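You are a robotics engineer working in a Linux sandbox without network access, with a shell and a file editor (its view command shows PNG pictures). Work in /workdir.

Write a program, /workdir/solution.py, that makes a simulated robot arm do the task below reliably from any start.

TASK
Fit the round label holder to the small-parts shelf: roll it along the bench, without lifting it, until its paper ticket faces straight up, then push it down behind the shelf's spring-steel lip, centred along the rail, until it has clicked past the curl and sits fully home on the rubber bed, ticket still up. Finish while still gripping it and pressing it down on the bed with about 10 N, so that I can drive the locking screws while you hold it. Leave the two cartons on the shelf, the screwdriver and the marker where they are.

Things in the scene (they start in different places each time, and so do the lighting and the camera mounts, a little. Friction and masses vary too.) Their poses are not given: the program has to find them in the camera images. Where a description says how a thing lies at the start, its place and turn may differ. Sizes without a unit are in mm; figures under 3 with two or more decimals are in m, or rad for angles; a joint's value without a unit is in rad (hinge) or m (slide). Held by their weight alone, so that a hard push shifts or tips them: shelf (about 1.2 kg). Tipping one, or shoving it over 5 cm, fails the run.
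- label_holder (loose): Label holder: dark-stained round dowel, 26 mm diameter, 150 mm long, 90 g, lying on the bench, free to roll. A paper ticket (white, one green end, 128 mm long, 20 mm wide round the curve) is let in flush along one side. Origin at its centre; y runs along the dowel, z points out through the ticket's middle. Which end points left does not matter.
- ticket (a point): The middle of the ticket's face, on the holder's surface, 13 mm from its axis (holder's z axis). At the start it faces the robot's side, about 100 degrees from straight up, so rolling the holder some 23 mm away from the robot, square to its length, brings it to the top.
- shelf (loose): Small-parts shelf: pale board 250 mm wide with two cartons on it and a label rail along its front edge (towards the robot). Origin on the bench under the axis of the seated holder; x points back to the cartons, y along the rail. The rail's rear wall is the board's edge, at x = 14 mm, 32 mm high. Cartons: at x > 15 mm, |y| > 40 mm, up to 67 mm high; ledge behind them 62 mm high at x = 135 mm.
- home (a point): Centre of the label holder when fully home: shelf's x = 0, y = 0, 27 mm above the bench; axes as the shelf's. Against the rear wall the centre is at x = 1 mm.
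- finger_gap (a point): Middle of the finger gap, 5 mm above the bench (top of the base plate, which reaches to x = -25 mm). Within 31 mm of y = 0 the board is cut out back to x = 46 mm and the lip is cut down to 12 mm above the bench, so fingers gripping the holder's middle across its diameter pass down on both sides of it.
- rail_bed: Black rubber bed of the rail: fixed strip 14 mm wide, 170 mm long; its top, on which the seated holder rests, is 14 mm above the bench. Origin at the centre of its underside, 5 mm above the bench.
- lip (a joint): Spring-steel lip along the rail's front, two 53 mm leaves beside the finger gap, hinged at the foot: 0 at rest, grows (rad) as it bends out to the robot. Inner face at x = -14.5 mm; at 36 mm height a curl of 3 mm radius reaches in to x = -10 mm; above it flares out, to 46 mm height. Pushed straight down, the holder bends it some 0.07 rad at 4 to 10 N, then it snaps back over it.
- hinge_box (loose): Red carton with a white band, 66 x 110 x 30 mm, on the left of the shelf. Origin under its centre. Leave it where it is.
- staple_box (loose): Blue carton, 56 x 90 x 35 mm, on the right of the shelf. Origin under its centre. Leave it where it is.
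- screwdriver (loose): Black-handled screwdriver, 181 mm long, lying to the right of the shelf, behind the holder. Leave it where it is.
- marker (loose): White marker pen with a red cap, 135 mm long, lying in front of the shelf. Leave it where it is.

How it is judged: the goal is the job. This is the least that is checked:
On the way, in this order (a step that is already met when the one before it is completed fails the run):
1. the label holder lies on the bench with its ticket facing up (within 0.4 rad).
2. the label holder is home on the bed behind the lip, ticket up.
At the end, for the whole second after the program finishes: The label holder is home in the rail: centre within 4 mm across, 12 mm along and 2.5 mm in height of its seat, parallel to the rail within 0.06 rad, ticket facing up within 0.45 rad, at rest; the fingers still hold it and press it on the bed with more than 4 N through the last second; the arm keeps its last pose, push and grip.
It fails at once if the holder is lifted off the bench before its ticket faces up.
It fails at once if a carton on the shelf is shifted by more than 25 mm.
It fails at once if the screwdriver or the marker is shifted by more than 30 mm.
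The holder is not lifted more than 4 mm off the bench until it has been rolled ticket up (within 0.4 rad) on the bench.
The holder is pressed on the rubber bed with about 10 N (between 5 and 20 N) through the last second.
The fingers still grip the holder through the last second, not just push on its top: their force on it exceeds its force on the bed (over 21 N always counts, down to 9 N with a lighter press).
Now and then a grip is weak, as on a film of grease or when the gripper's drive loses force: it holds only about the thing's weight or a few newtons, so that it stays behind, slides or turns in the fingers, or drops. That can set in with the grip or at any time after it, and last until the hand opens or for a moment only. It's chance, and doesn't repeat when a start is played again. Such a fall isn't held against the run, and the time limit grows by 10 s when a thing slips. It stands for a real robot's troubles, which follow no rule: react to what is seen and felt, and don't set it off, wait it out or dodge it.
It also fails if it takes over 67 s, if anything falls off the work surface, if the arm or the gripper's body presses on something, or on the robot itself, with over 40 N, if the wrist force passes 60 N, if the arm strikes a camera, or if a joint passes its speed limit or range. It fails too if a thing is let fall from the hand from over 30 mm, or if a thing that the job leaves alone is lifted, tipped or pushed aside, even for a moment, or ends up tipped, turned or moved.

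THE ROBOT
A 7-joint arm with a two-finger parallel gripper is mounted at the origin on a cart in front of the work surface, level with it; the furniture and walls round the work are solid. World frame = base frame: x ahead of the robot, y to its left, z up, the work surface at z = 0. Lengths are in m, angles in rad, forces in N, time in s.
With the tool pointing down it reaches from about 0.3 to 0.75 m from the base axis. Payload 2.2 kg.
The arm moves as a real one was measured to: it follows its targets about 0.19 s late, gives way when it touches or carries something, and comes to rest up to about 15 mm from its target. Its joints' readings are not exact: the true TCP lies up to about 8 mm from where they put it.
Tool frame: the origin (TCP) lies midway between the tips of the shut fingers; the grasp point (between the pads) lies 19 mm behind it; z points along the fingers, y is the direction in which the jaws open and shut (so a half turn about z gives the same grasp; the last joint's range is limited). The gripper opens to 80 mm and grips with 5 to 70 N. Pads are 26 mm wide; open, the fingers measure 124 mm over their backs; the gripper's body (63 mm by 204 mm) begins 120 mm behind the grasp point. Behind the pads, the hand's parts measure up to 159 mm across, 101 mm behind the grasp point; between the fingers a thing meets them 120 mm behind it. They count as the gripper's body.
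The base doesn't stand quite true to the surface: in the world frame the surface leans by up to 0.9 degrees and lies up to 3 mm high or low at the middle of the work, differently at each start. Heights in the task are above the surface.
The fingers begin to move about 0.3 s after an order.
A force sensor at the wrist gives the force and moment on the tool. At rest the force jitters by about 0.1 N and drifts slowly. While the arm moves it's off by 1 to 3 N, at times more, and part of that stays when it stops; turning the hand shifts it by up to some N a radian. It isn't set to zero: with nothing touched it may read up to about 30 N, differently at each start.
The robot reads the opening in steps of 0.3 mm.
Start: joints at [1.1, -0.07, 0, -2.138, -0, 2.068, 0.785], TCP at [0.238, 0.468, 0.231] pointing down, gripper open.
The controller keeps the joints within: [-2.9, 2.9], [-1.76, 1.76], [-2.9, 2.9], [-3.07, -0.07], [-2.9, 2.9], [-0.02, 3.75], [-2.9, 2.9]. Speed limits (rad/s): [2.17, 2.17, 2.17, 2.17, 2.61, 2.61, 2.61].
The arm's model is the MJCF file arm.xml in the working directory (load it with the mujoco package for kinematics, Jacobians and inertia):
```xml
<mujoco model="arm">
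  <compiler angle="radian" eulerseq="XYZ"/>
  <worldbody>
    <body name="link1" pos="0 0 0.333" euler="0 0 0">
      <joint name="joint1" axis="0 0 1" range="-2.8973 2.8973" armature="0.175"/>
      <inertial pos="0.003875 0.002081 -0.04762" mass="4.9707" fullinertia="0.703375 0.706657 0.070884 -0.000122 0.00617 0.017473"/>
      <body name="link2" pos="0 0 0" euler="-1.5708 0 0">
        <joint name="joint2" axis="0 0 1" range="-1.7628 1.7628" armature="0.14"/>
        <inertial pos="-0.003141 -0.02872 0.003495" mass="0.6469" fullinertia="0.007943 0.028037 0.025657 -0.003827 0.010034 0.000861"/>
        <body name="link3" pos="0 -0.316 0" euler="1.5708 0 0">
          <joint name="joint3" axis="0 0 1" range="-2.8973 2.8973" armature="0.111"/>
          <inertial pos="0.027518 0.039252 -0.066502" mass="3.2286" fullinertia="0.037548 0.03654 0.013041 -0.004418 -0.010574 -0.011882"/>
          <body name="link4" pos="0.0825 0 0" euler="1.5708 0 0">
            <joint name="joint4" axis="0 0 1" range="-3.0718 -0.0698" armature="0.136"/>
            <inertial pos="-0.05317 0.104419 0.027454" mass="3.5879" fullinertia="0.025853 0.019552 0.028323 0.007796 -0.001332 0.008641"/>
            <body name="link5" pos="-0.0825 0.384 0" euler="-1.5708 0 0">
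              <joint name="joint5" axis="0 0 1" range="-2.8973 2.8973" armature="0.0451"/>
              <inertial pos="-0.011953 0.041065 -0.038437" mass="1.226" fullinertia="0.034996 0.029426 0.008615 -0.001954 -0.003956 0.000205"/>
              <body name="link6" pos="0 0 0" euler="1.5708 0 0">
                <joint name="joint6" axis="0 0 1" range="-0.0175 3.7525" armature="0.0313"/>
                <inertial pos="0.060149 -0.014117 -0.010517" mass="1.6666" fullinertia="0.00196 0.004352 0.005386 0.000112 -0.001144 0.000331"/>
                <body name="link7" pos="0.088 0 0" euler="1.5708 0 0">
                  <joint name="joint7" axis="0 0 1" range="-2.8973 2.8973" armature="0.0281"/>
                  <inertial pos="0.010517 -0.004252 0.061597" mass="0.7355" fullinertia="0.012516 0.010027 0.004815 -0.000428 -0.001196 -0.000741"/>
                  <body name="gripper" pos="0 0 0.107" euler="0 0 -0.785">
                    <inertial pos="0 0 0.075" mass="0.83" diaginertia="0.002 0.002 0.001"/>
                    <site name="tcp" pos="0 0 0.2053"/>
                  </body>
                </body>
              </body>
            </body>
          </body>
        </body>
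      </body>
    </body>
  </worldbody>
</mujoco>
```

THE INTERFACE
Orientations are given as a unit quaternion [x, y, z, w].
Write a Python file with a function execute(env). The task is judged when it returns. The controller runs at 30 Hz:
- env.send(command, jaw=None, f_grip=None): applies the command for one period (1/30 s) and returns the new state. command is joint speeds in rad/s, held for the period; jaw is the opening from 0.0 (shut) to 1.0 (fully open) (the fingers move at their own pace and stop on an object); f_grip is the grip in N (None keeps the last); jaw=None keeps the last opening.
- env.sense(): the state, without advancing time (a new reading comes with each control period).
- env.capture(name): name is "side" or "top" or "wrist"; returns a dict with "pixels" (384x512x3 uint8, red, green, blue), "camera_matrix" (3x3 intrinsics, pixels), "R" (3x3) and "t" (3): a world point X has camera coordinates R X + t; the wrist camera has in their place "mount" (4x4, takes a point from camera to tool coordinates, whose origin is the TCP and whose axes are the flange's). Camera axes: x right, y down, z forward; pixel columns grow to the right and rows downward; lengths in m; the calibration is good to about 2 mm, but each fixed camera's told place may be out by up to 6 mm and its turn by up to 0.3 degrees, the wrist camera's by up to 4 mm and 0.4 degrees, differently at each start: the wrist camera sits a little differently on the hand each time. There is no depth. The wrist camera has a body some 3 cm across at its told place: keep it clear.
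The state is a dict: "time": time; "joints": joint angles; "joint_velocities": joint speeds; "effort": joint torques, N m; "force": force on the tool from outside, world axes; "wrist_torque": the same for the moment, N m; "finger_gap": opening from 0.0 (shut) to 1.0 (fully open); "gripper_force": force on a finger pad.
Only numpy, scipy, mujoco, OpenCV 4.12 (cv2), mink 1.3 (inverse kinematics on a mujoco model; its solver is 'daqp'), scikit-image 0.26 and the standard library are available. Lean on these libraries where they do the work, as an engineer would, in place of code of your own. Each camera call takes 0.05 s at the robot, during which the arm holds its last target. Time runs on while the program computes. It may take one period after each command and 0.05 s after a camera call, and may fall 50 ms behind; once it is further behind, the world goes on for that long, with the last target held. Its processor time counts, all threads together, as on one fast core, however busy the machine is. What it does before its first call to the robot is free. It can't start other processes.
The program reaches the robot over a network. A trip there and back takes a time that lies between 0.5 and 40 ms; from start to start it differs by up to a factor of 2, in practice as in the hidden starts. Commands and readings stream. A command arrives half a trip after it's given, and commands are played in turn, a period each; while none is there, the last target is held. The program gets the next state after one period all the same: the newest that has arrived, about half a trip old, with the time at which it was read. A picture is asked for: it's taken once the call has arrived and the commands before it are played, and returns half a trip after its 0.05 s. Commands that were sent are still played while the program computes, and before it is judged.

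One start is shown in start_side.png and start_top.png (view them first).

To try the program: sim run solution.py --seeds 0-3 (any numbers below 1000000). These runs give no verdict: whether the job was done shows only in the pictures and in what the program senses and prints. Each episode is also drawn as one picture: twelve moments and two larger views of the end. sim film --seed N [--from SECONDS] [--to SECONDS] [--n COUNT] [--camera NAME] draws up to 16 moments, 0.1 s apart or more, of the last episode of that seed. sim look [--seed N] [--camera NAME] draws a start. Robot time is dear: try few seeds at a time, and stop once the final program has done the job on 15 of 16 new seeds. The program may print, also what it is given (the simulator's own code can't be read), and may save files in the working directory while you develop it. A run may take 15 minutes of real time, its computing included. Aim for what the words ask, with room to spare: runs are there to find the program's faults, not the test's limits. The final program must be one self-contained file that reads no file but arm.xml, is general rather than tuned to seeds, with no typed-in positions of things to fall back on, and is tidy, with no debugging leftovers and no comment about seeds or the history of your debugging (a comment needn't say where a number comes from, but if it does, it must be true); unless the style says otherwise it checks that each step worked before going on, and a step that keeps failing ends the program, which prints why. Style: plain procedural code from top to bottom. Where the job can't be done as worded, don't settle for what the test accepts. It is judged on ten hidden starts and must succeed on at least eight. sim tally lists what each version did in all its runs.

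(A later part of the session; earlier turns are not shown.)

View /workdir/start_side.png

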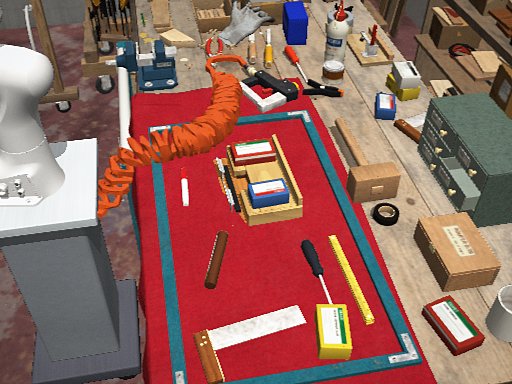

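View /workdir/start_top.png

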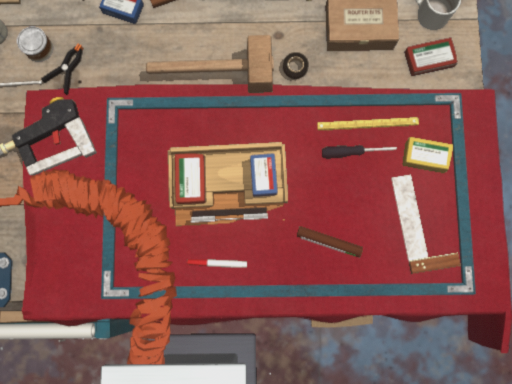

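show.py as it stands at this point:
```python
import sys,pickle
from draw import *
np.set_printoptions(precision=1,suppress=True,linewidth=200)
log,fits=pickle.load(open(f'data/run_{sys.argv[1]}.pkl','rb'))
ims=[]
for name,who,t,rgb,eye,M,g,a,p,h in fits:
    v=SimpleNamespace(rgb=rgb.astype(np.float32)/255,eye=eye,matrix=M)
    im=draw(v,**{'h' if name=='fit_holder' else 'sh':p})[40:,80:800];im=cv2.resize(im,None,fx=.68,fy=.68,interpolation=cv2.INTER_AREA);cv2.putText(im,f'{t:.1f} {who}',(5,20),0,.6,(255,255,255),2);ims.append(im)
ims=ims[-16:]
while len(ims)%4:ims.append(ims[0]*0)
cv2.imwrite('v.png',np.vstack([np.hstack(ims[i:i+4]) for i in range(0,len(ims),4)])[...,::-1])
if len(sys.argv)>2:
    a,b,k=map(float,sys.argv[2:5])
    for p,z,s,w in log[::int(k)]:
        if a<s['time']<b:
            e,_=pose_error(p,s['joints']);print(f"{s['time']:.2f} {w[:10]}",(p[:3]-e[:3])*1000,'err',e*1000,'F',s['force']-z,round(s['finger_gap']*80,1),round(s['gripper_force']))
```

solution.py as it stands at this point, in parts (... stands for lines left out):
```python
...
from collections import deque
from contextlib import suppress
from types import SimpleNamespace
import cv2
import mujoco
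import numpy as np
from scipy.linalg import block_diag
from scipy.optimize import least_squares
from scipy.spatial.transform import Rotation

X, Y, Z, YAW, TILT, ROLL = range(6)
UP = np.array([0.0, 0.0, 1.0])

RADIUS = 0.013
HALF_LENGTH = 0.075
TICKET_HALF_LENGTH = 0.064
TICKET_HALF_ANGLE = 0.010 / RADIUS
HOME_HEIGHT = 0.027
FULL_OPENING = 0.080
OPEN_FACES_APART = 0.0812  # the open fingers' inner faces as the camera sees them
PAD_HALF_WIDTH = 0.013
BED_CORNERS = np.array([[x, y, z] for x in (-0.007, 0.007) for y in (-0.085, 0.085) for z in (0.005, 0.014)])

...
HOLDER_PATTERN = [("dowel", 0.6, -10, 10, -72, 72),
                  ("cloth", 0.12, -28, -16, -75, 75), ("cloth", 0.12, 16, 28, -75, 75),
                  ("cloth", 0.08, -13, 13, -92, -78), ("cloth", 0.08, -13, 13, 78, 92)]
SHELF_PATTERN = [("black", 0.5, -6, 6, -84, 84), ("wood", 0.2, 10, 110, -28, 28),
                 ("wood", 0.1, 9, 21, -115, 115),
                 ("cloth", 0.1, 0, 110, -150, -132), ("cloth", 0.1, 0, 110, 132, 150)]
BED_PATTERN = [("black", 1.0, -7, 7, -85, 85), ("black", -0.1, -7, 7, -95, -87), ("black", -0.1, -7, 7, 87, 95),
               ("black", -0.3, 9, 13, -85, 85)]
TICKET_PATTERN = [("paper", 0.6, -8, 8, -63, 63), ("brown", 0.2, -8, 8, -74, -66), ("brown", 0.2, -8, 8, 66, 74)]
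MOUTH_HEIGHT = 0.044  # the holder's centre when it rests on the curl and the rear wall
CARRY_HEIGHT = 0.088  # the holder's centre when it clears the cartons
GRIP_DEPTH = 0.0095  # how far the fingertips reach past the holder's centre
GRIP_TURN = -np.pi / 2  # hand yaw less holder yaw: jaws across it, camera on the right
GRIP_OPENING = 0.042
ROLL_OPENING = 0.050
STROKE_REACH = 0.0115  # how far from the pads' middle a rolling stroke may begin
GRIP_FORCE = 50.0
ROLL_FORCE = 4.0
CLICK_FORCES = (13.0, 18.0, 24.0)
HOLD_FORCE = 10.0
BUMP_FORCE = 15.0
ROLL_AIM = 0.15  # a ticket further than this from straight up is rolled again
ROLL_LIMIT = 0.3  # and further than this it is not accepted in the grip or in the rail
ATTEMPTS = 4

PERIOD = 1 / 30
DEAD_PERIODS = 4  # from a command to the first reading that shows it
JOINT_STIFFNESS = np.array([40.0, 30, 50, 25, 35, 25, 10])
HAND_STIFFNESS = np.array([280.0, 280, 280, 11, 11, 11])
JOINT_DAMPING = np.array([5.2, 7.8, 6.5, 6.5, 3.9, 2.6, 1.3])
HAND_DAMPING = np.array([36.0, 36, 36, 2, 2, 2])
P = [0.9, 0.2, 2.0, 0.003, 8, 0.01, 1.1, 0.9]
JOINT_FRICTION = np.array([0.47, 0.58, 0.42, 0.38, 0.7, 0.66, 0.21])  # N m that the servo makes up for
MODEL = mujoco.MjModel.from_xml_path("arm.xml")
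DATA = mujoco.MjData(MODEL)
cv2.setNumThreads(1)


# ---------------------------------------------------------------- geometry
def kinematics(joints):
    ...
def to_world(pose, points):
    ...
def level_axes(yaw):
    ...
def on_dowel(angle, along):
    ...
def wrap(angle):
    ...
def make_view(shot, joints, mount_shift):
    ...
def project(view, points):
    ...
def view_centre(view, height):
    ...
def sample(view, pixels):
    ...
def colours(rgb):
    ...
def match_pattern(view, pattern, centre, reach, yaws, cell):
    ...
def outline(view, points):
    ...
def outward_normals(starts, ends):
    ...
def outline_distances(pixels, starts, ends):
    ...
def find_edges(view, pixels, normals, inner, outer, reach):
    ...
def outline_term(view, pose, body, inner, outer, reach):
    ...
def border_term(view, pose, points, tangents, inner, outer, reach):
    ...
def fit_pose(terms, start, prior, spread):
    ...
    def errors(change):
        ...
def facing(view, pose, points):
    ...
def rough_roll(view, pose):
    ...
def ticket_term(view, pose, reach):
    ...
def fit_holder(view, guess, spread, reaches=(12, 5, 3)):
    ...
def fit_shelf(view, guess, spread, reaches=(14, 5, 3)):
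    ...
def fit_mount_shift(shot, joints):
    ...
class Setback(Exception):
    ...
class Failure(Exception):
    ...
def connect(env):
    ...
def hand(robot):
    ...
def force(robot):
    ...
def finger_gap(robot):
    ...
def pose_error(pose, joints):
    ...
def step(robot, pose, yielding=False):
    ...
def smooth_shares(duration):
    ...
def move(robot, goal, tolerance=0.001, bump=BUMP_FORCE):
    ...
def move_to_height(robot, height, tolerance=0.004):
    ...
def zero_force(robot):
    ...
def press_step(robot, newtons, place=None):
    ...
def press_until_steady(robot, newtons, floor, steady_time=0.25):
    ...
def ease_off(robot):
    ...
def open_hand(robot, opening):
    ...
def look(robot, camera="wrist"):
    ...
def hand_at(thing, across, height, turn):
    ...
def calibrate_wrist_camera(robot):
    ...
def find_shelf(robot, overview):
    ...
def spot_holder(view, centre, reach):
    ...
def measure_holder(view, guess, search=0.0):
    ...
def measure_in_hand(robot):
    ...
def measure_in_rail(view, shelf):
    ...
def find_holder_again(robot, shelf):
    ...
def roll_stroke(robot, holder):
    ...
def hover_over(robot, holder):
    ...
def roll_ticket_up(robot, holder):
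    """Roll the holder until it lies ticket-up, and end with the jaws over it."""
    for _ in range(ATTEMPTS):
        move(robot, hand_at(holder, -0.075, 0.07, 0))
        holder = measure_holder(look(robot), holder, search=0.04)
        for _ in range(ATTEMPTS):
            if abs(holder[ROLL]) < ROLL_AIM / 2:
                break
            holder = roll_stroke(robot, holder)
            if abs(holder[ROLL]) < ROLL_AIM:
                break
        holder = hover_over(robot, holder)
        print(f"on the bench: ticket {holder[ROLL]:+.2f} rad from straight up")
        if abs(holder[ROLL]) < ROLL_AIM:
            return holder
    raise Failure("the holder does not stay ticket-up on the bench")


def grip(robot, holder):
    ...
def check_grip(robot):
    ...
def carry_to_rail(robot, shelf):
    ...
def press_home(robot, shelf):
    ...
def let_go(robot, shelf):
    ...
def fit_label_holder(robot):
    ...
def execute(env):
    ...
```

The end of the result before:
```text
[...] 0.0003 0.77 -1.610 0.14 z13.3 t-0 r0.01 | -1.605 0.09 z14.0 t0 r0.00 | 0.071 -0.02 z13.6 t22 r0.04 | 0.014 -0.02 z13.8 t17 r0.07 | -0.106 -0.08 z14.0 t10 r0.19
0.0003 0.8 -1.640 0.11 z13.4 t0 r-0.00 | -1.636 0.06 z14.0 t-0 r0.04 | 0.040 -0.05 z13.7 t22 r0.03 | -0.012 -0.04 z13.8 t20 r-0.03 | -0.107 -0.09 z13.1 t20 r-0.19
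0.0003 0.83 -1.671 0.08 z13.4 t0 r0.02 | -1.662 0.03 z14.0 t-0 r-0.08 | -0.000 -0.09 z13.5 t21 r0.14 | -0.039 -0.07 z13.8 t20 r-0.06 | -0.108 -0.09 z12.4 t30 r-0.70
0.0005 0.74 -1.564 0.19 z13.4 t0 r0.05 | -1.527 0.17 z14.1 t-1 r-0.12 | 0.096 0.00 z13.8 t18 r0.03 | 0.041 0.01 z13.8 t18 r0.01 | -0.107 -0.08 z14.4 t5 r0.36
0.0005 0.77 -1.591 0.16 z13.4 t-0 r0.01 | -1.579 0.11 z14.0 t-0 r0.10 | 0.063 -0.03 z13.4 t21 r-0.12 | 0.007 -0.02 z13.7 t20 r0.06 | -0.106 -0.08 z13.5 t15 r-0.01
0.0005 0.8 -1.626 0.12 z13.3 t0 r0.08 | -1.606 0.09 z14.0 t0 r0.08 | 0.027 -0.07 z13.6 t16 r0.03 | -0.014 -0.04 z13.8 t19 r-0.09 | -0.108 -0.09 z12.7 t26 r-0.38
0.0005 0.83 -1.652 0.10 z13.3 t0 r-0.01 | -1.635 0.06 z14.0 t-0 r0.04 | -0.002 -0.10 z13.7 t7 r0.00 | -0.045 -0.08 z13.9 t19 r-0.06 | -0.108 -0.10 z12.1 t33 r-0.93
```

```bash
cd /workdir; grep -n "P\[\|^P =\|TICKET_HALF_ANGLE =" solution.py; python - <<'E'
s=open('solution.py').read()
s=s.replace("P = [0.9, 0.2, 2.0, 0.003, 8, 0.01, 1.1, 0.9]\n","")
s=s.replace("P[7] * ","").replace("P[0] * ","0.95 * ").replace("P[3]","0.002").replace("P[4]","12").replace("P[2]","1.7").replace("P[5]","0.006").replace("P[6] * ","").replace("P[1]","0.5")
s=s.replace("[0.47, 0.58, 0.42, 0.38, 0.7, 0.66, 0.21]","[0.43, 0.53, 0.38, 0.35, 0.64, 0.6, 0.19]")
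s=s.replace("TICKET_HALF_ANGLE = 0.010 / RADIUS","TICKET_HALF_ANGLE = 0.8")
s=s.replace("abs(holder[ROLL]) < ROLL_AIM / 2","abs(holder[ROLL]) < 0.75 * ROLL_AIM")
open('solution.py','w').write(s)
E
sed -i 's/TMAX=25.8/TMAX=45/' dev.py; sim run dev.py --seeds 0; python show.py 164028 15 70 4
```

View /workdir/v.png

```text
24:TICKET_HALF_ANGLE = 0.010 / RADIUS
64:P = [0.9, 0.2, 2.0, 0.003, 8, 0.01, 1.1, 0.9]
372:    mujoco.mj_mulM(MODEL, DATA, torque, P[7] * acceleration * (not yielding))
373:    torque += P[0] * (np.diag(JOINT_DAMPING) + jacobian.T @ np.diag(HAND_DAMPING) @ jacobian) @ advance / PERIOD
379:    robot.sliding = np.clip(robot.sliding + to_joints @ twist / P[3] + P[4] * error, -1, 1)
380:    robot.trim = np.clip(robot.trim + P[2] * PERIOD * error / max(1, np.abs(error).max() / P[5]), -0.15, 0.15)
381:    offset = np.linalg.solve(stiffness, torque + P[6] * JOINT_FRICTION * robot.sliding) + P[1] * error + robot.trim
seed 0: ran (47.35 s, 0.4 s of it while the program computed)
  peaks (forces smoothed over 0.04 s; joint_speed as a share of its limit): {'wrist_N': 3.91, 'joint_speed': 0.72}
  printed:
      5.5 find_shelf [ 543.9 -112.1    3.3  -84.    -0.    -0. ] (194,) rel [-15.   -8.2 -87. ]
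      8.8 measure_holder [  503.4  -345.2    13.4   208.4     0.  -1669.8] (205, 53) rel [ 68.7   2.2 -69.7]
      11.3 measure_holder [  504.4  -345.7    14.4   210.2    -7.  -1709.7] (165, 34) rel [ 11.9  -1.3 -24.3]
      16.0 measure_holder [ 526.7 -342.3   14.5  213.1   -2.2  -28.2] (145, 24) rel [-10.6   0.  -12.5]
      19.6 measure_holder [ 526.9 -343.4   13.5  212.8   17.6  -36.3] (214, 112) rel [ -0.4  -1.7 -38.9]
    on the bench: ticket -0.04 rad from straight up
    at 24.5 s: the fingers did not close on the holder
      30.6 measure_holder [ 525.8 -341.8   13.6  210.6    2.1  -38.2] (205, 112) rel [ 78.8   4.4 -72.9]
      33.9 measure_holder [ 526.8 -343.3   13.   213.5   21.8  -42. ] (214, 112) rel [  0.5  -1.2 -38.6]
    on the bench: ticket -0.04 rad from straight up
    at 38.8 s: the fingers did not close on the holder
    Traceback (most recent call last):
      File "/workdir/solution.py", line 384, in step
        robot.state = robot.env.send(speeds, robot.opening / FULL_OPENING, GRIP_FORCE)
                      ~~~~~~~~~~~~~~^^^^^^^^^^^^^^^^^^^^^^^^^^^^^^^^^^^^^^^^^^^^^^^^^^
      File "/workdir/dev.py", line 11, in send
        if R['r'].state['time']>TMAX: raise RuntimeError('tmax')
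                                      ^^^^^^^^^^^^^^^^^^^^^^^^^^
    RuntimeError: tmax
    
    tag 164028 mount [ 3.3 -0.2  0.9]
    after [2.8 9.  0. ] [ 2.4  9.  -0.1]
seed 0 drawn, picture: /workdir/pics/film_7_0.png
1 run
15.13 press_step [ 531.  -341.5   27.2] err [ 0.7  1.6 -7.8  3.2  3.7 -0.8] F [-1.5  0.9  4.2] 50.0 2
15.27 press_step [ 533.7 -341.    27.3] err [ 0.3  1.5 -7.9  2.9  3.3 -0.6] F [-0.3  0.4  3.7] 50.0 2
15.40 press_step [ 535.6 -340.6   27.2] err [-0.1  1.4 -8.1  2.8  3.2 -0.5] F [-0.3  0.1  4. ] 50.0 2
15.53 press_step [ 536.8 -340.3   27. ] err [-0.6  1.3 -8.   2.8  3.3 -0.5] F [-0.5  0.   3.8] 50.0 2
15.67 press_step [ 537.2 -340.1   27.1] err [-0.9  1.2 -8.1  2.8  3.3 -0.5] F [ 0.  -0.   3.5] 50.0 2
15.80 press_step [ 537.2 -340.1   27.1] err [-0.9  1.1 -8.2  2.7  3.1 -0.5] F [-0.   0.   3.7] 50.0 2
15.93 press_step [ 537.1 -340.1   27. ] err [-0.8  1.1 -8.4  2.6  3.  -0.5] F [0.2 0.  3.7] 50.0 2
16.17 ease_off [ 537.1 -340.    27. ] err [-0.8  1.1 -6.8  2.5  2.8 -0.5] F [ 0.1 -0.1  3.8] 50.0 2
16.30 ease_off [ 537.1 -340.    27.3] err [-0.8  1.1 -2.1  2.   2.  -0.4] F [-0.  -0.4  2.8] 50.0 1
16.43 ease_off [ 536.9 -340.    28.5] err [-0.6  1.   0.3 -0.  -1.3 -0.4] F [-0.7 -0.8  0.7] 50.0 0
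16.57 move [ 536.4 -339.6   28.8] err [-0.1  0.7  0.3 -1.9 -4.3 -0.3] F [-0.1  0.3  0.2] 50.0 0
16.70 move [ 536.3 -339.6   28.8] err [-0.   0.7  1.7 -2.  -4.4 -0.2] F [-0.2  0.2  0.3] 50.0 0
16.83 move [ 536.7 -339.9   29.7] err [-0.4  0.9  4.1 -1.2 -3.2 -0.2] F [-0.   0.5 -0.2] 50.0 0
16.97 move [ 537.5 -340.4   34. ] err [-1.2  1.4  3.3  0.6 -0.5 -0.2] F [-0.6 -0.5  0.2] 50.0 0
17.10 move [ 537.5 -340.4   38.8] err [-1.1  1.4  0.4  0.9 -0.3 -0.2] F [0.3 0.4 1.2] 50.0 0
17.23 move [ 537.3 -340.3   40.7] err [-1.   1.3 -1.2  0.7 -0.7 -0.2] F [-0.3  0.   0.6] 50.0 0
17.37 move [ 536.4 -339.7   39.9] err [ -0.2   0.7  -0.3  -0.4  -2.3 -10.1] F [-0.3  0.  -0.1] 50.0 0
17.50 move [ 535.6 -339.4   39.2] err [  0.4   0.4   0.7  -1.   -3.9 -38.9] F [-0.2  0.4 -0. ] 50.0 0
17.63 move [ 534.2 -341.4   39.3] err [  1.2   2.2   1.3   0.8  -5.1 -71.6] F [ 0.1  1.  -0.7] 44.7 0
17.77 move [ 533.4 -343.1   40.5] err [   1.3    3.5    1.3    1.2   -3.6 -101.5] F [-0.5 -0.8 -0.5] 42.1 0
17.90 move [ 533.2 -343.2   42.2] err [   0.3    3.3    1.     0.8   -1.  -126. ] F [ 0.8 -0.6 -0.3] 42.1 0
18.03 move [ 532.8 -342.6   43.8] err [  -0.5    2.2    1.1    0.8    0.7 -141.7] F [-0.5 -3.   0.2] 42.1 0
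18.17 move [ 531.6 -342.4   45.2] err [  -0.6    1.6    1.4    1.1    1.1 -145.9] F [ 0.2 -4.9 -1. ] 42.1 0
18.30 move [ 529.7 -342.9   46.6] err [   0.     1.7    1.7    0.8    0.1 -137.6] F [ 1.  -5.9  0.6] 42.1 0
18.43 move [ 528.1 -343.6   48.3] err [   0.5    1.9    1.5    0.4   -0.7 -117.8] F [-2.  -6.4  0.8] 42.1 0
18.57 move [ 527.1 -343.7   50. ] err [  0.6   1.8   1.1   0.6  -1.1 -90.1] F [-2.4 -7.   1.1] 42.1 0
18.70 move [ 526.7 -343.4   51.1] err [  0.4   1.2   0.8   0.5  -1.1 -58.1] F [-1.6 -8.4 -0.1] 42.1 0
18.83 move [ 526.3 -343.1   51.7] err [  0.5   0.8   0.6   0.2  -1.1 -26.7] F [-3.  -7.1  0.2] 42.1 0
18.97 move [ 526.4 -342.4   52. ] err [ 0.3  0.1  0.5 -0.3 -0.8 -4.1] F [-3.  -8.6 -0.3] 42.1 0
19.10 move [ 527.9 -340.1   51.9] err [-1.2 -2.2  0.6 -3.8  1.3  0.5] F [-2.9 -8.7  0.2] 42.1 0
19.23 move [ 528.8 -338.5   51.9] err [-2.1 -3.8  0.6 -7.3  3.4 -2.2] F [-3.1 -7.9  0.2] 42.1 0
19.37 move [ 528.1 -339.8   52.1] err [-1.4 -2.6  0.4 -5.3  2.1 -4. ] F [-3.2 -8.7 -0.6] 42.1 0
19.50 move [ 527.  -341.4   52.3] err [-0.3 -0.9  0.1 -1.4 -0.4 -4.2] F [-2.9 -8.4  0.2] 42.1 0
19.73 zero_force [ 527.2 -341.1   52.4] err [-0.5 -1.2  0.1  0.2 -1.6 -4.3] F [-2.9 -8.2  0.4] 42.1 0
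19.86 move [ 527.4 -340.7   52.3] err [-0.7 -1.6  0.  -0.7 -1.2 -4. ] F [ 0.1 -0.2 -0.1] 42.1 0
19.99 move [ 527.  -340.9   52.2] err [-0.3 -1.5 -1.6 -1.8 -1.  -2.9] F [ 0.5 -0.2  0.2] 42.1 0
20.12 move [ 524.7 -340.5   50.4] err [ 2.  -2.2 -4.1 -5.1 -3.9 -1.5] F [ 0.2 -0.8  0.4] 42.1 0
20.26 move [ 522.1 -339.6   45.6] err [ 4.7 -3.4 -4.8 -9.5 -7.5  0.3] F [-0.  -0.5  0.2] 42.1 0
20.39 move [ 522.5 -340.4   39.7] err [ 4.3 -2.8 -3.3 -9.4 -4.7  1.6] F [ 0.  -0.1  0. ] 42.1 0
20.52 move [ 523.3 -340.9   35.4] err [ 3.6 -2.4 -0.8 -8.6 -2.3  1.2] F [-0.1 -0.9 -0.4] 42.1 0
20.66 move [ 523.5 -340.9   34.6] err [ 3.4 -2.5 -0.  -7.5 -2.6 -1.6] F [ 0.3 -0.4 -0.2] 42.1 0
20.79 move [ 523.5 -340.8   34.6] err [ 3.3 -2.5 -0.  -5.  -4.1 -3.4] F [ 0.  -0.4 -0.1] 42.1 0
20.93 move [ 523.6 -340.7   34.6] err [ 3.2 -2.7 -0.  -2.8 -5.6 -2.1] F [-0.2 -0.3 -0.4] 42.1 0
21.06 move [ 523.8 -340.6   34.7] err [ 3.  -2.8 -0.1 -2.1 -5.7 -0.8] F [-0.1 -0.3 -0.1] 42.1 0
21.19 move [ 524.1 -340.9   34.9] err [ 2.8 -2.4 -0.3 -2.3 -4.7 -0.1] F [ 0.1 -0.3  0.2] 42.1 0
21.32 move [ 524.1 -341.6   35.1] err [ 2.8 -1.8 -0.6 -2.6 -3.6  1.2] F [-0.1 -0.2 -0. ] 42.1 0
21.46 move [ 524.2 -341.9   35.2] err [ 2.7 -1.4 -0.7 -2.8 -2.8  1.8] F [-0.2  0.1 -0.1] 42.1 0
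21.59 move [ 524.6 -341.9   35.2] err [ 2.3 -1.5 -0.7 -2.6 -2.3  1. ] F [-0.1 -0.1 -0.3] 42.1 0
21.73 move [ 525.  -341.8   34.8] err [ 1.8 -1.5 -2.6 -2.1 -2.3 -0.5] F [ 0.  -0.   0.4] 42.1 0
21.86 move [ 525.3 -341.9   31.7] err [ 1.6 -1.4 -5.3 -1.8 -2.4 -1. ] F [ 0.6 -0.5  1. ] 42.1 0
21.99 move [ 525.1 -342.3   24. ] err [ 1.7 -1.  -5.7 -1.7 -2.5 -0.4] F [-0.3 -0.5  0.8] 42.1 0
22.12 move [ 524.9 -343.    14.3] err [ 1.9 -0.4 -3.9 -1.7 -2.6  0.6] F [-0.1 -1.  -0.1] 42.1 0
22.26 move [ 525.2 -343.4    7. ] err [ 1.6  0.1 -1.5 -1.7 -1.9  1.1] F [-0.6 -0.4 -0. ] 42.1 0
22.39 move [ 526.2 -343.5    4.5] err [ 0.7  0.1 -0.5 -1.4 -0.4  0.8] F [-0.2  0.1 -0.6] 42.1 0
22.52 move [ 527.3 -343.6    5.2] err [-0.5  0.2 -1.2 -0.8  1.5  0.1] F [0. 0. 0.] 42.1 0
22.66 move [ 527.6 -343.5    5.3] err [-0.8  0.1 -1.3 -0.7  1.8 -0.2] F [-0.2 -0.2 -0. ] 42.1 0
22.79 move [ 527.4 -343.4    4.8] err [-0.6  0.  -0.8 -1.1  1.2 -0.2] F [ 0.1 -0.3 -0.3] 42.1 0
22.93 move [ 527.2 -343.2    4.4] err [-0.4 -0.1 -0.4 -1.5  0.6 -0.2] F [-0.   0.1  0.2] 42.1 0
23.06 grip [ 527.1 -343.3    4.3] err [-0.3 -0.1 -0.3 -1.3  0.2 -0.6] F [-0.1 -0.4  0.1] 42.1 0
23.19 grip [ 527.1 -343.4    4.3] err [-0.2  0.  -0.3 -0.7 -0.1 -1.4] F [-0.2 -0.3 -0.1] 42.1 0
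23.32 grip [ 527.  -343.5    4.3] err [-0.2  0.1 -0.3 -0.3 -0.3 -1.9] F [-0.1 -0.2 -0.1] 41.2 0
23.46 grip [ 527.1 -343.5    4.3] err [-0.2  0.2 -0.3 -0.  -0.2 -1.3] F [-0.  -0.2  0.1] 30.4 0
23.59 grip [ 527.1 -343.6    4.3] err [-0.2  0.2 -0.3  0.1 -0.2 -0.4] F [ 0.1 -0.2  0.3] 22.5 50
23.73 grip [ 527.1 -343.6    4.3] err [-0.2  0.2 -0.3  0.1 -0.2 -0.1] F [-0.2 -0.3  0.1] 22.5 50
23.86 grip [ 527.1 -343.6    4.3] err [-0.2  0.2 -0.3  0.1 -0.1 -0.1] F [-0.2 -0.3  0. ] 22.5 50
23.99 grip [ 527.1 -343.6    4.3] err [-0.2  0.2 -0.3  0.1 -0.1 -0.1] F [-0.2 -0.3  0.1] 22.5 50
24.12 grip [ 527.1 -343.6    4.3] err [-0.3  0.2 -0.3  0.1 -0.1 -0.2] F [-0.1 -0.3  0.1] 22.5 50
24.26 grip [ 527.1 -343.6    4.3] err [-0.2  0.2 -0.3  0.1 -0.1 -0.1] F [-0.1 -0.3  0. ] 22.5 50
24.39 grip [ 527.1 -343.6    4.3] err [-0.2  0.2 -0.3  0.1 -0.1 -0.1] F [-0.2 -0.2  0.1] 22.5 50
24.52 ease_off [ 527.1 -343.5    4.3] err [-0.3  0.2 -0.2  0.1 -0.1 -0.1] F [-0.2 -0.3  0.2] 22.5 50
24.66 ease_off [ 527.1 -343.6    4.3] err [-0.3  0.2  0.5  0.1 -0.1 -0.1] F [-0.2 -0.1  0.1] 22.5 50
24.79 ease_off [ 527.1 -343.6    4.3] err [-0.3  0.2  1.7  0.1 -0.1 -0.1] F [-0.2 -0.3  0.2] 22.5 50
24.93 ease_off [ 527.1 -343.6    4.3] err [-0.3  0.2  2.   0.1 -0.1 -0.1] F [-0.3 -0.2  0.1] 22.5 50
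25.06 open_hand [ 527.1 -343.6    4.3] err [-0.3  0.2  2.   0.1 -0.1 -0.1] F [-0.2 -0.3  0.3] 22.5 50
25.19 open_hand [ 527.1 -343.6    4.3] err [-0.3  0.2  2.   0.1 -0.1 -0.1] F [-0.2 -0.2  0.1] 22.5 50
25.32 open_hand [ 527.1 -343.5    4.3] err [-0.3  0.2  2.   0.1 -0.1 -0. ] F [-0.1 -0.2  0.1] 25.4 1
25.46 open_hand [ 527.1 -343.5    4.3] err [-0.3  0.2  2.   0.1 -0.1  0.1] F [-0.3 -0.2 -0.2] 37.4 0
25.59 move [ 527.2 -343.6    4.5] err [-0.3  0.2  2.   0.2  0.1  0.1] F [ 0.2 -0.4 -0.1] 41.8 0
25.73 move [ 527.6 -343.8    5.4] err [-0.7  0.5  3.8  1.   1.3  0.1] F [-0.8 -0.2 -0.2] 42.1 0
25.86 move [ 529.9 -345.2   10.8] err [-3.   1.8  6.9  5.3  8.3  0.1] F [ 0.3 -0.4 -0.5] 42.1 0
25.99 move [ 531.4 -345.9   23. ] err [-4.5  2.6  9.9  8.1 12.5 -0.1] F [-1.2 -0.4 -0. ] 50.5 0
26.12 move [ 530.3 -345.5   41.2] err [-3.4  2.1 12.6  8.4  9.  -1.3] F [ 1.1 -1.1  0.5] 63.4 0
26.26 move [ 528.5 -344.7   63.6] err [-1.6  1.3 14.8  9.8  5.3 -3.3] F [-0.4 -0.6 -0.4] 76.5 0
26.39 move [ 527.4 -343.8   88.2] err [-0.5  0.5 15.6 10.   1.3 -4.7] F [ 1.3 -2.9  0.4] 79.8 0
26.52 move [ 527.8 -343.8  112.6] err [-1.   0.4 14.3  9.1 -0.2 -4.6] F [ 0.1  1.1 -0.8] 80.1 0
26.66 move [ 528.5 -344.1  133.6] err [-1.6  0.7 11.6  8.3 -0.7 -4.4] F [-0.2  1.9  1.3] 80.1 0
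26.79 move [ 528.4 -344.2  148.8] err [-1.6  0.8  8.2  7.4 -1.6 -4. ] F [-1.3 -0.1  0.2] 80.1 0
26.93 move [ 527.8 -344.6  157.6] err [-0.9  1.2  4.8  6.6 -2.5 -2.7] F [-0.3  0.4  0.3] 80.1 0
27.06 move [ 526.9 -345.3  160.6] err [-0.1  2.   2.7  6.3 -2.8 -0.9] F [ 0.2 -0.2  0.1] 80.1 0
27.19 move [ 526.4 -346.   160.8] err [ 0.4  2.7  2.5  6.3 -2.8  0.4] F [-0.2 -0.2 -0. ] 80.1 0
27.32 move [ 526.2 -346.3  161.7] err [ 0.7  3.   1.6  6.7 -2.2  1.1] F [ 0.5  0.2 -0.5] 80.1 0
27.46 move [ 526.  -346.3  163. ] err [ 0.9  3.   0.3  6.9 -1.9  1.2] F [ 0.  -0.2  0. ] 80.1 0
27.59 move [ 526.  -346.1  163.5] err [ 0.9  2.7 -0.2  6.7 -1.9  1. ] F [-0.   0.1  0.2] 80.1 0
27.73 move [ 526.1 -345.5  163.5] err [ 0.7  2.2 -0.2  6.  -1.9  0.6] F [-0.2 -0.1 -0.2] 80.1 0
28.00 move [ 526.4 -344.9  163.5] err [ 0.4  1.5 -0.2  4.1 -1.1  1.1] F [-0.2 -0.2 -0. ] 80.1 0
28.13 move [ 526.4 -344.9  163.4] err [-0.   1.4 -0.6  3.9 -1.  11.1] F [-0.3 -0.1 -0. ] 80.1 0
28.27 move [ 526.3 -345.   163.4] err [-1.9  1.  -2.6  3.  -0.6 43.1] F [-0.6 -0.  -0.2] 80.1 0
28.40 move [ 523.3 -344.4  160.6] err [-3.  -0.5 -3.9 -2.5 -4.1 77.6] F [-0.1 -0.4  1. ] 80.1 0
28.53 move [ 518.7 -343.9  154.5] err [ -4.7  -2.6  -4.1  -6.6  -5.3 107.2] F [-0.  -0.6 -0. ] 80.1 0
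28.67 move [ 513.2 -344.2  146.7] err [ -7.5  -4.3  -4.6  -5.4  -3.1 129.8] F [2.3 0.6 0.7] 80.1 0
28.80 move [ 504.7 -346.1  138.1] err [ -8.6  -4.7  -5.6  -2.7  -2.6 144.7] F [2.5 0.8 1.1] 80.1 0
28.93 move [ 494.  -349.4  128.9] err [ -8.1  -4.   -6.7  -1.1  -2.5 149.7] F [4.1 4.1 0.4] 80.1 0
29.07 move [ 483.1 -352.8  119.1] err [ -7.2  -3.1  -6.9  -0.6  -1.9 143.4] F [4.5 4.2 1.3] 80.1 0
29.20 move [ 473.2 -355.4  109.3] err [ -6.3  -2.7  -6.1  -0.7  -1.3 126. ] F [ 3.   3.4 -0. ] 80.1 0
29.33 move [ 464.9 -357.1  100.5] err [-5.4 -2.7 -4.7 -1.1 -1.1 99.3] F [3.9 7.3 1.7] 80.1 0
29.47 move [ 458.4 -358.6   93.8] err [-4.1 -2.5 -3.2 -1.6 -1.  67.8] F [ 2.6  8.3 -0.1] 80.1 0
29.60 move [ 454.  -360.    89.6] err [-2.7 -1.9 -2.1 -1.7 -0.7 36.7] F [ 1.5  9.  -1.3] 80.1 0
29.73 move [ 451.9 -360.6   87.6] err [-1.7 -1.5 -1.2 -1.5 -0.3 12.6] F [ 2.2  8.9 -0.3] 80.1 0
29.87 move [ 451.  -361.3   87.1] err [-0.9 -0.8 -0.8 -1.1 -0.4  4. ] F [ 2.5  8.9 -0.1] 80.1 0
30.00 move [ 449.8 -362.9   87.1] err [ 0.3  0.8 -0.8 -0.2 -0.7  7.1] F [ 2.5  8.8 -0.4] 80.1 0
30.13 move [ 448.6 -364.3   86.8] err [ 1.5  2.1 -0.5  0.4 -1.2  8.6] F [2.2 8.5 0.3] 80.1 0
30.27 move [ 448.4 -364.2   86.5] err [ 1.7  2.1 -0.3  0.9 -1.7  6.6] F [2.8 8.9 0.1] 80.1 0
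30.40 move [ 449.2 -363.2   86.5] err [ 0.9  1.1 -0.2  1.6 -2.1  3.8] F [ 3.   8.7 -0.1] 80.1 0
30.62 move [ 449.7 -362.8   86.5] err [ 0.5  0.6 -0.2  3.  -2.8  1.6] F [ 2.5  8.3 -0.1] 80.1 0
30.76 move [ 449.1 -363.5   86.5] err [ 1.5  1.5 -0.4  3.5 -3.2 -7.8] F [2.4 8.9 0.3] 80.1 0
30.89 move [ 448.9 -363.7   86.4] err [  3.6   2.2  -1.3   3.1  -3.1 -41.5] F [2.1 8.4 0.3] 80.1 0
31.02 move [ 450.6 -361.1   85.8] err [  6.    0.7  -2.4  -1.4  -1.  -74.3] F [ 2.6  8.4 -0.5] 74.5 0
31.16 move [ 454.4 -357.5   83.2] err [   8.4   -1.2   -2.8   -7.1    0.9 -101.3] F [ 2.3  8.3 -0.2] 61.9 0
31.29 move [ 461.2 -355.9   79.7] err [   9.8   -0.6   -3.    -7.1    0.9 -125.4] F [ 2.3  8.9 -1.2] 48.8 0
31.43 move [ 470.4 -354.8   75.6] err [  10.1    0.8   -3.2   -6.1    0.7 -141.4] F [2.2 4.  0.6] 42.4 0
31.56 move [ 480.7 -352.8   70.9] err [   9.8    1.5   -3.1   -6.1    0.7 -146.2] F [ 3.3  3.5 -0.1] 42.1 0
31.69 move [ 491.2 -350.2   66.1] err [   9.2    1.6   -2.9   -5.9    0.7 -139.7] F [1.2 4.1 0.1] 42.1 0
31.82 move [ 501.3 -347.6   61.8] err [   8.     1.3   -2.6   -4.9    1.  -122.6] F [ 3.4  2.7 -0.2] 42.1 0
31.96 move [ 510.2 -345.3   58.2] err [  6.3   1.   -2.3  -3.4   1.5 -97. ] F [ 0.4  1.8 -0.5] 42.1 0
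32.09 move [ 517.2 -343.6   55.4] err [  4.5   0.7  -1.9  -1.9   2.1 -66.4] F [ 0.6  0.9 -0.7] 42.1 0
32.23 move [ 521.9 -342.7   53.6] err [  2.7   0.5  -1.5  -0.5   2.6 -35.7] F [ 0.3  0.  -0.4] 42.1 0
32.36 move [ 524.3 -342.9   52.9] err [  1.4   1.   -1.3   0.5   3.3 -11. ] F [-0.  -0.2 -0.5] 42.1 0
32.49 move [ 525.4 -342.5   52.8] err [ 0.4  0.7 -1.3  0.4  4.1 -1.6] F [-0.   0.3  0.2] 42.1 0
32.62 move [ 527.  -340.1   52.7] err [-1.2 -1.7 -1.1 -1.2  5.  -5.2] F [ 0.1 -0.6  0.2] 42.1 0
32.76 move [ 528.4 -337.9   52.3] err [-2.6 -3.9 -0.7 -3.7  6.  -5.8] F [0.1 0.  0.7] 42.1 0
32.89 move [ 528.4 -338.4   51.9] err [-2.6 -3.5 -0.3 -4.4  6.2 -3.8] F [ 0.2 -0.5 -0.1] 42.1 0
33.02 move [ 527.3 -340.8   51.9] err [-1.5 -1.1 -0.3 -1.4  4.5 -3.3] F [-0.2 -0.1 -0.2] 42.1 0
33.16 move [ 526.8 -342.    52. ] err [-0.9  0.2 -0.4  1.6  2.8 -3.9] F [ 0.3 -0.  -0. ] 42.1 0
33.29 move [ 527.2 -341.5   52. ] err [-1.4 -0.4 -0.4  2.5  2.2 -4.5] F [0.2 0.4 0.1] 42.1 0
33.42 move [ 527.6 -340.7   51.9] err [-1.8 -1.2 -0.3  1.8  2.4 -4.1] F [ 0.2 -0.   0.3] 42.1 0
33.56 move [ 527.3 -340.9   51.8] err [-1.5 -0.9 -0.3  0.9  2.5 -2.8] F [ 0.2 -0.4  0.1] 42.1 0
33.69 move [ 526.5 -341.8   51.8] err [-0.7 -0.1 -0.2  0.2  2.2 -1.6] F [ 0.  -0.  -0.1] 42.1 0
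33.92 zero_force [ 526.1 -342.1   51.7] err [-0.3  0.2 -0.1  0.3  1.5 -1.2] F [ 0.1 -0.2  0.2] 42.1 0
34.06 zero_force [ 526.4 -341.5   51.7] err [-0.6 -0.3 -0.1  0.5  1.3 -1.5] F [ 0.3 -0.4  0.1] 42.1 0
34.19 move [ 526.5 -341.3   51.6] err [-0.7 -0.6 -0.7  0.6  1.1 -1.5] F [-0.1  0.1 -0.2] 42.1 0
34.33 move [ 526.  -341.4   50.8] err [ 0.  -0.7 -2.9 -0.2 -0.1 -0.6] F [ 0.3  0.1 -0.5] 42.1 0
34.46 move [ 523.9 -341.    46.3] err [ 2.5 -1.6 -3.4 -4.5 -5.9  1.7] F [-0.1  0.4 -0.2] 42.1 0
34.59 move [ 522.8 -341.2   39.7] err [ 3.9 -1.7 -2.  -6.9 -8.5  4.1] F [-0.6 -0.4 -0.3] 42.1 0
34.73 move [ 523.9 -342.4   34.8] err [ 2.9 -0.9 -0.1 -5.7 -5.2  5.5] F [0.1 0.1 0.1] 42.1 0
34.86 move [ 525.1 -342.9   33.6] err [ 1.7 -0.4  0.5 -5.  -2.4  5.7] F [-0.1  0.5 -0.3] 42.1 0
34.99 move [ 526.3 -343.1   34.4] err [ 0.5 -0.2 -1.2 -3.7 -0.7  4.1] F [-0.  -0.  -0.6] 42.1 0
35.12 move [ 526.3 -342.9   33.6] err [ 0.5 -0.4 -4.4 -2.7 -2.2  1.1] F [ 0.4 -0.4  0.2] 42.1 0
35.26 move [ 526.2 -342.9   28.2] err [ 0.7 -0.4 -6.2 -2.2 -3.4 -0.3] F [-0.1 -1.   0.9] 42.1 0
35.39 move [ 526.2 -343.2   18.8] err [ 0.6 -0.  -5.2 -1.5 -3.1 -0.1] F [ 0.2  0.1 -0.1] 42.1 0
35.52 move [ 526.1 -343.6    9.5] err [ 0.8  0.4 -2.4 -1.1 -2.6  0.6] F [ 0.1 -0.5  0.2] 42.1 0
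35.66 move [ 526.  -344.     4.3] err [ 0.9  0.7 -0.4 -1.  -1.7  1.3] F [ 0.2  0.2 -0.6] 42.1 0
35.79 move [ 526.5 -344.2    3.9] err [ 0.4  0.9 -0.4 -0.5 -0.1  1.5] F [-0.1  0.4 -0.2] 42.1 0
35.92 move [ 526.9 -343.9    4. ] err [-0.   0.6 -0.4 -0.6  0.6  0.9] F [-0.5  0.   0. ] 42.1 0
36.06 move [ 527.1 -343.5    4. ] err [-0.3  0.3 -0.4 -0.8  0.8  0.4] F [-0.1  0.2  0.3] 42.1 0
36.19 move [ 527.2 -343.5    4. ] err [-0.3  0.2 -0.4 -0.9  0.8  0.3] F [-0.2  0.2  0.2] 42.1 0
36.33 move [ 527.2 -343.4    4. ] err [-0.3  0.2 -0.4 -0.9  0.9  0.3] F [-0.1  0.   0.1] 42.1 0
36.46 move [ 527.2 -343.4    4. ] err [-0.3  0.2 -0.4 -0.9  0.8  0.3] F [-0.1 -0.   0.2] 42.1 0
36.59 move [ 527.2 -343.4    4. ] err [-0.4  0.1 -0.4 -0.9  0.9  0.2] F [-0.2  0.2  0.3] 42.1 0
36.73 move [ 527.2 -343.3    4. ] err [-0.4  0.1 -0.4 -1.   0.9  0.1] F [-0.2  0.1  0. ] 42.1 0
36.86 move [ 527.3 -343.3    4. ] err [-0.4 -0.  -0.4 -1.   0.9  0. ] F [-0.3  0.   0.2] 42.1 0
36.99 move [ 527.3 -343.2    4. ] err [-0.5 -0.  -0.4 -1.   0.9 -0.1] F [-0.1  0.2  0.1] 42.1 0
37.12 move [ 527.2 -343.3    4. ] err [-0.4  0.  -0.4 -0.7  0.7 -0.6] F [-0.2  0.1  0.2] 42.1 0
37.26 move [ 527.2 -343.4    4. ] err [-0.3  0.1 -0.4 -0.2  0.4 -1.3] F [-0.1  0.   0.4] 42.1 0
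37.39 grip [ 527.2 -343.5    4. ] err [-0.3  0.2 -0.4  0.1  0.2 -1.7] F [-0.2 -0.2 -0. ] 42.1 0
37.52 grip [ 527.1 -343.5    3.9] err [-0.3  0.2 -0.4  0.1  0.2 -1.7] F [-0.2 -0.1  0.2] 42.1 0
37.66 grip [ 527.1 -343.4    3.9] err [-0.3  0.2 -0.3  0.   0.1 -1.7] F [-0.1 -0.3  0.1] 39.2 0
37.79 grip [ 527.1 -343.4    3.8] err [-0.2  0.1 -0.3 -0.1 -0.  -1.7] F [-0.2 -0.1  0.3] 27.2 0
37.92 grip [ 527.1 -343.4    3.8] err [-0.2  0.1 -0.2 -0.1 -0.  -1.7] F [-0.2 -0.2  0.3] 22.5 50
38.06 grip [ 527.1 -343.4    3.8] err [-0.2  0.1 -0.2 -0.1 -0.  -1.7] F [-0.3  0.2  0.2] 22.5 50
38.19 grip [ 527.1 -343.4    3.8] err [-0.3  0.1 -0.2 -0.1 -0.  -1.7] F [-0.2 -0.1  0.3] 22.5 50
38.33 grip [ 527.1 -343.4    3.8] err [-0.2  0.1 -0.2 -0.1 -0.  -1.7] F [-0.2  0.   0.4] 22.5 50
38.46 grip [ 527.1 -343.4    3.8] err [-0.2  0.1 -0.2 -0.1 -0.  -1.7] F [-0.2 -0.   0.4] 22.5 50
38.59 grip [ 527.1 -343.4    3.8] err [-0.2  0.1 -0.2 -0.1 -0.  -1.7] F [-0.  -0.2  0.5] 22.5 50
38.73 grip [ 527.1 -343.4    3.8] err [-0.2  0.1 -0.2 -0.1  0.  -1.7] F [-0.1  0.   0.5] 22.5 50
38.86 ease_off [ 527.1 -343.4    3.8] err [-0.2  0.1 -0.1 -0.1  0.  -1.7] F [-0.3 -0.   0.7] 22.5 50
38.99 ease_off [ 527.1 -343.4    3.8] err [-0.2  0.1  0.9 -0.1 -0.  -1.7] F [-0.3  0.1  0.6] 22.5 50
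39.12 ease_off [ 527.1 -343.4    3.8] err [-0.2  0.1  1.8 -0.1  0.  -1.6] F [-0.3  0.1  0.6] 22.5 50
39.26 open_hand [ 527.1 -343.4    3.8] err [-0.2  0.1  2.  -0.1 -0.  -1.2] F [-0.2  0.1  0.5] 22.5 50
39.39 open_hand [ 527.1 -343.4    3.8] err [-0.2  0.1  2.  -0.1 -0.  -0.7] F [-0.2  0.1  0.5] 22.5 50
39.52 open_hand [ 527.1 -343.4    3.8] err [-0.2  0.1  2.  -0.   0.  -0.1] F [-0.2 -0.   0.5] 22.5 50
39.66 open_hand [ 527.1 -343.4    3.8] err [-0.2  0.1  2.  -0.1 -0.   0.3] F [-0.1  0.   0.1] 28.0 0
39.79 open_hand [ 527.1 -343.4    3.8] err [-0.2  0.1  2.  -0.1 -0.   0.5] F [-0.2  0.   0.3] 39.7 0
39.92 move [ 527.1 -343.4    3.9] err [-0.3  0.2  2.3  0.   0.1  0.5] F [-0.1  0.1  0.3] 41.8 0
40.06 move [ 527.7 -343.8    5.1] err [-0.8  0.5  5.   1.1  1.8  0.5] F [-0.4  0.6 -1. ] 42.1 0
40.19 move [ 530.2 -345.4   12.4] err [-3.4  2.1  8.   5.9  9.6  0.5] F [ 0.5 -0.2 -0.6] 42.7 0
40.33 move [ 530.8 -345.7   26.5] err [-4.   2.4 10.7  7.2 11.2  0.1] F [ 0.4  1.  -1.6] 53.5 0
40.46 move [ 529.5 -345.3   46.2] err [-2.6  2.  13.2  7.5  7.7 -0.7] F [ 1.3  1.2 -1.2] 66.6 0
40.59 move [ 527.5 -344.4   69.2] err [-0.7  1.1 15.3  8.8  4.2 -2.3] F [ 0.1 -0.3 -0.8] 78.3 0
40.73 move [ 526.6 -343.6   93.9] err [ 0.3  0.3 15.8  8.3  0.5 -3.3] F [ 0.1 -1.2  0.3] 79.8 0
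40.86 move [ 527.2 -343.6  117.7] err [-0.3  0.3 14.2  7.2 -0.5 -3.1] F [-0.9 -0.4  0.3] 80.1 0
40.99 move [ 527.8 -343.9  137.7] err [-1.   0.6 11.1  6.5 -0.9 -3. ] F [-0.3 -0.8  0.7] 80.1 0
41.12 move [ 527.9 -343.9  151.5] err [-1.1  0.6  7.5  5.7 -1.7 -2.9] F [-1.   0.8  0.6] 80.1 0
41.26 move [ 527.7 -343.7  158.6] err [-0.8  0.5  4.3  5.1 -2.6 -2.8] F [ 0.4 -0.   0.4] 80.1 0
41.39 move [ 527.4 -343.7  160.4] err [-0.5  0.4  2.9  4.8 -2.8 -2.6] F [ 0.3  0.3 -0.1] 80.1 0
41.52 move [ 527.  -344.2  160.6] err [-0.2  0.9  2.7  5.  -2.6 -1.6] F [-0.1  0.  -0.5] 80.1 0
41.66 move [ 526.4 -345.1  162. ] err [ 0.4  1.8  1.3  5.4 -1.9  0.1] F [-0.1  0.1 -0.4] 80.1 0
41.79 move [ 525.8 -345.6  163.3] err [ 1.   2.3 -0.   5.6 -1.5  1.3] F [-0.5  0.3 -0. ] 80.1 0
41.92 move [ 525.7 -345.6  163.6] err [ 1.1  2.3 -0.4  5.3 -1.5  1.7] F [ 0.1 -0.  -0.2] 80.1 0
42.06 move [ 525.7 -345.3  163.6] err [ 1.2  2.1 -0.3  4.4 -1.5  2.2] F [ 0.2  0.1 -0.2] 80.1 0
42.19 move [ 525.7 -345.1  163.6] err [ 1.1  1.9 -0.3  3.7 -1.2  2.7] F [ 0.3  0.1 -0.4] 80.1 0
42.33 move [ 525.8 -345.   163.5] err [ 1.1  1.7 -0.3  3.2 -1.1  2.9] F [ 0.1 -0.1 -0.2] 80.1 0
42.61 move [ 526.2 -344.2  163.5] err [ 0.6  0.9 -0.3  2.3 -0.8  4.4] F [-0.1  0.1 -0.1] 80.1 0
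42.74 move [ 526.2 -344.2  163.5] err [-0.6  0.6 -1.5  2.3 -0.8 26.4] F [ 0.1 -0.1 -0.2] 80.1 0
42.88 move [ 525.3 -344.2  162.7] err [-2.7 -0.1 -3.7  0.2 -1.4 60.7] F [0.7 0.9 0.1] 80.1 0
43.01 move [ 521.2 -343.5  157.9] err [-3.8 -2.1 -4.1 -5.6 -5.5 92.9] F [0.9 0.8 0.3] 80.1 0
43.14 move [ 516.6 -343.5  150.5] err [ -6.5  -3.9  -4.1  -7.2  -4.1 119.3] F [ 1.1  1.7 -0.9] 80.1 0
43.27 move [ 509.4 -344.9  142.1] err [ -8.4  -4.7  -4.7  -4.8  -2.8 138.6] F [ 2.7 -0.1  2.1] 80.1 0
43.41 move [ 499.5 -347.6  133.4] err [ -8.5  -4.4  -6.   -2.5  -2.7 148.9] F [ 2.5  2.6 -0.5] 80.1 0
43.54 move [ 488.6 -351.   124.1] err [ -7.7  -3.5  -6.9  -1.3  -2.2 148.2] F [ 2.8  4.5 -0.9] 80.1 0
43.67 move [ 478.1 -353.9  114.2] err [ -6.8  -3.   -6.7  -0.9  -1.5 136.1] F [4.9 4.4 0.9] 80.1 0
43.81 move [ 468.9 -356.   104.7] err [ -5.9  -2.9  -5.5  -1.2  -1.2 113.6] F [3.5 6.5 1. ] 80.1 0
43.94 move [ 461.5 -357.7   96.8] err [-4.8 -2.8 -3.9 -1.7 -1.1 84. ] F [2.5 8.2 0.4] 80.1 0
44.08 move [ 455.9 -359.3   91.4] err [-3.3 -2.2 -2.6 -1.9 -0.8 52.1] F [2.8 8.5 0.1] 80.1 0
44.21 move [ 452.7 -360.3   88.3] err [-2.1 -1.6 -1.6 -1.9 -0.5 23.5] F [ 3.3  8.5 -0. ] 80.1 0
44.34 move [ 451.5 -360.7   87.2] err [-1.4 -1.3 -0.9 -1.6 -0.3  5.9] F [ 1.7  9.1 -0.7] 80.1 0
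44.48 move [ 450.6 -361.9   87.1] err [-0.5 -0.2 -0.8 -0.9 -0.4  5.5] F [ 2.5  9.6 -0.1] 80.1 0
44.61 move [ 449.2 -363.6   86.9] err [ 0.9  1.6 -0.6 -0.  -0.9  8.6] F [2.7 8.3 0.3] 80.1 0
44.74 move [ 448.3 -364.3   86.6] err [ 1.8  2.3 -0.3  0.5 -1.3  8.1] F [ 2.   8.8 -0.4] 80.1 0
44.88 move [ 448.8 -363.6   86.5] err [ 1.3  1.6 -0.2  1.1 -1.8  5.3] F [ 2.4  8.9 -0.1] 80.1 0
45.01 move [ 449.6 -362.6   86.5] err [ 0.5  0.6 -0.2  1.9 -2.2  2.7] F [2.9 8.8 0.1] 80.1 0
```

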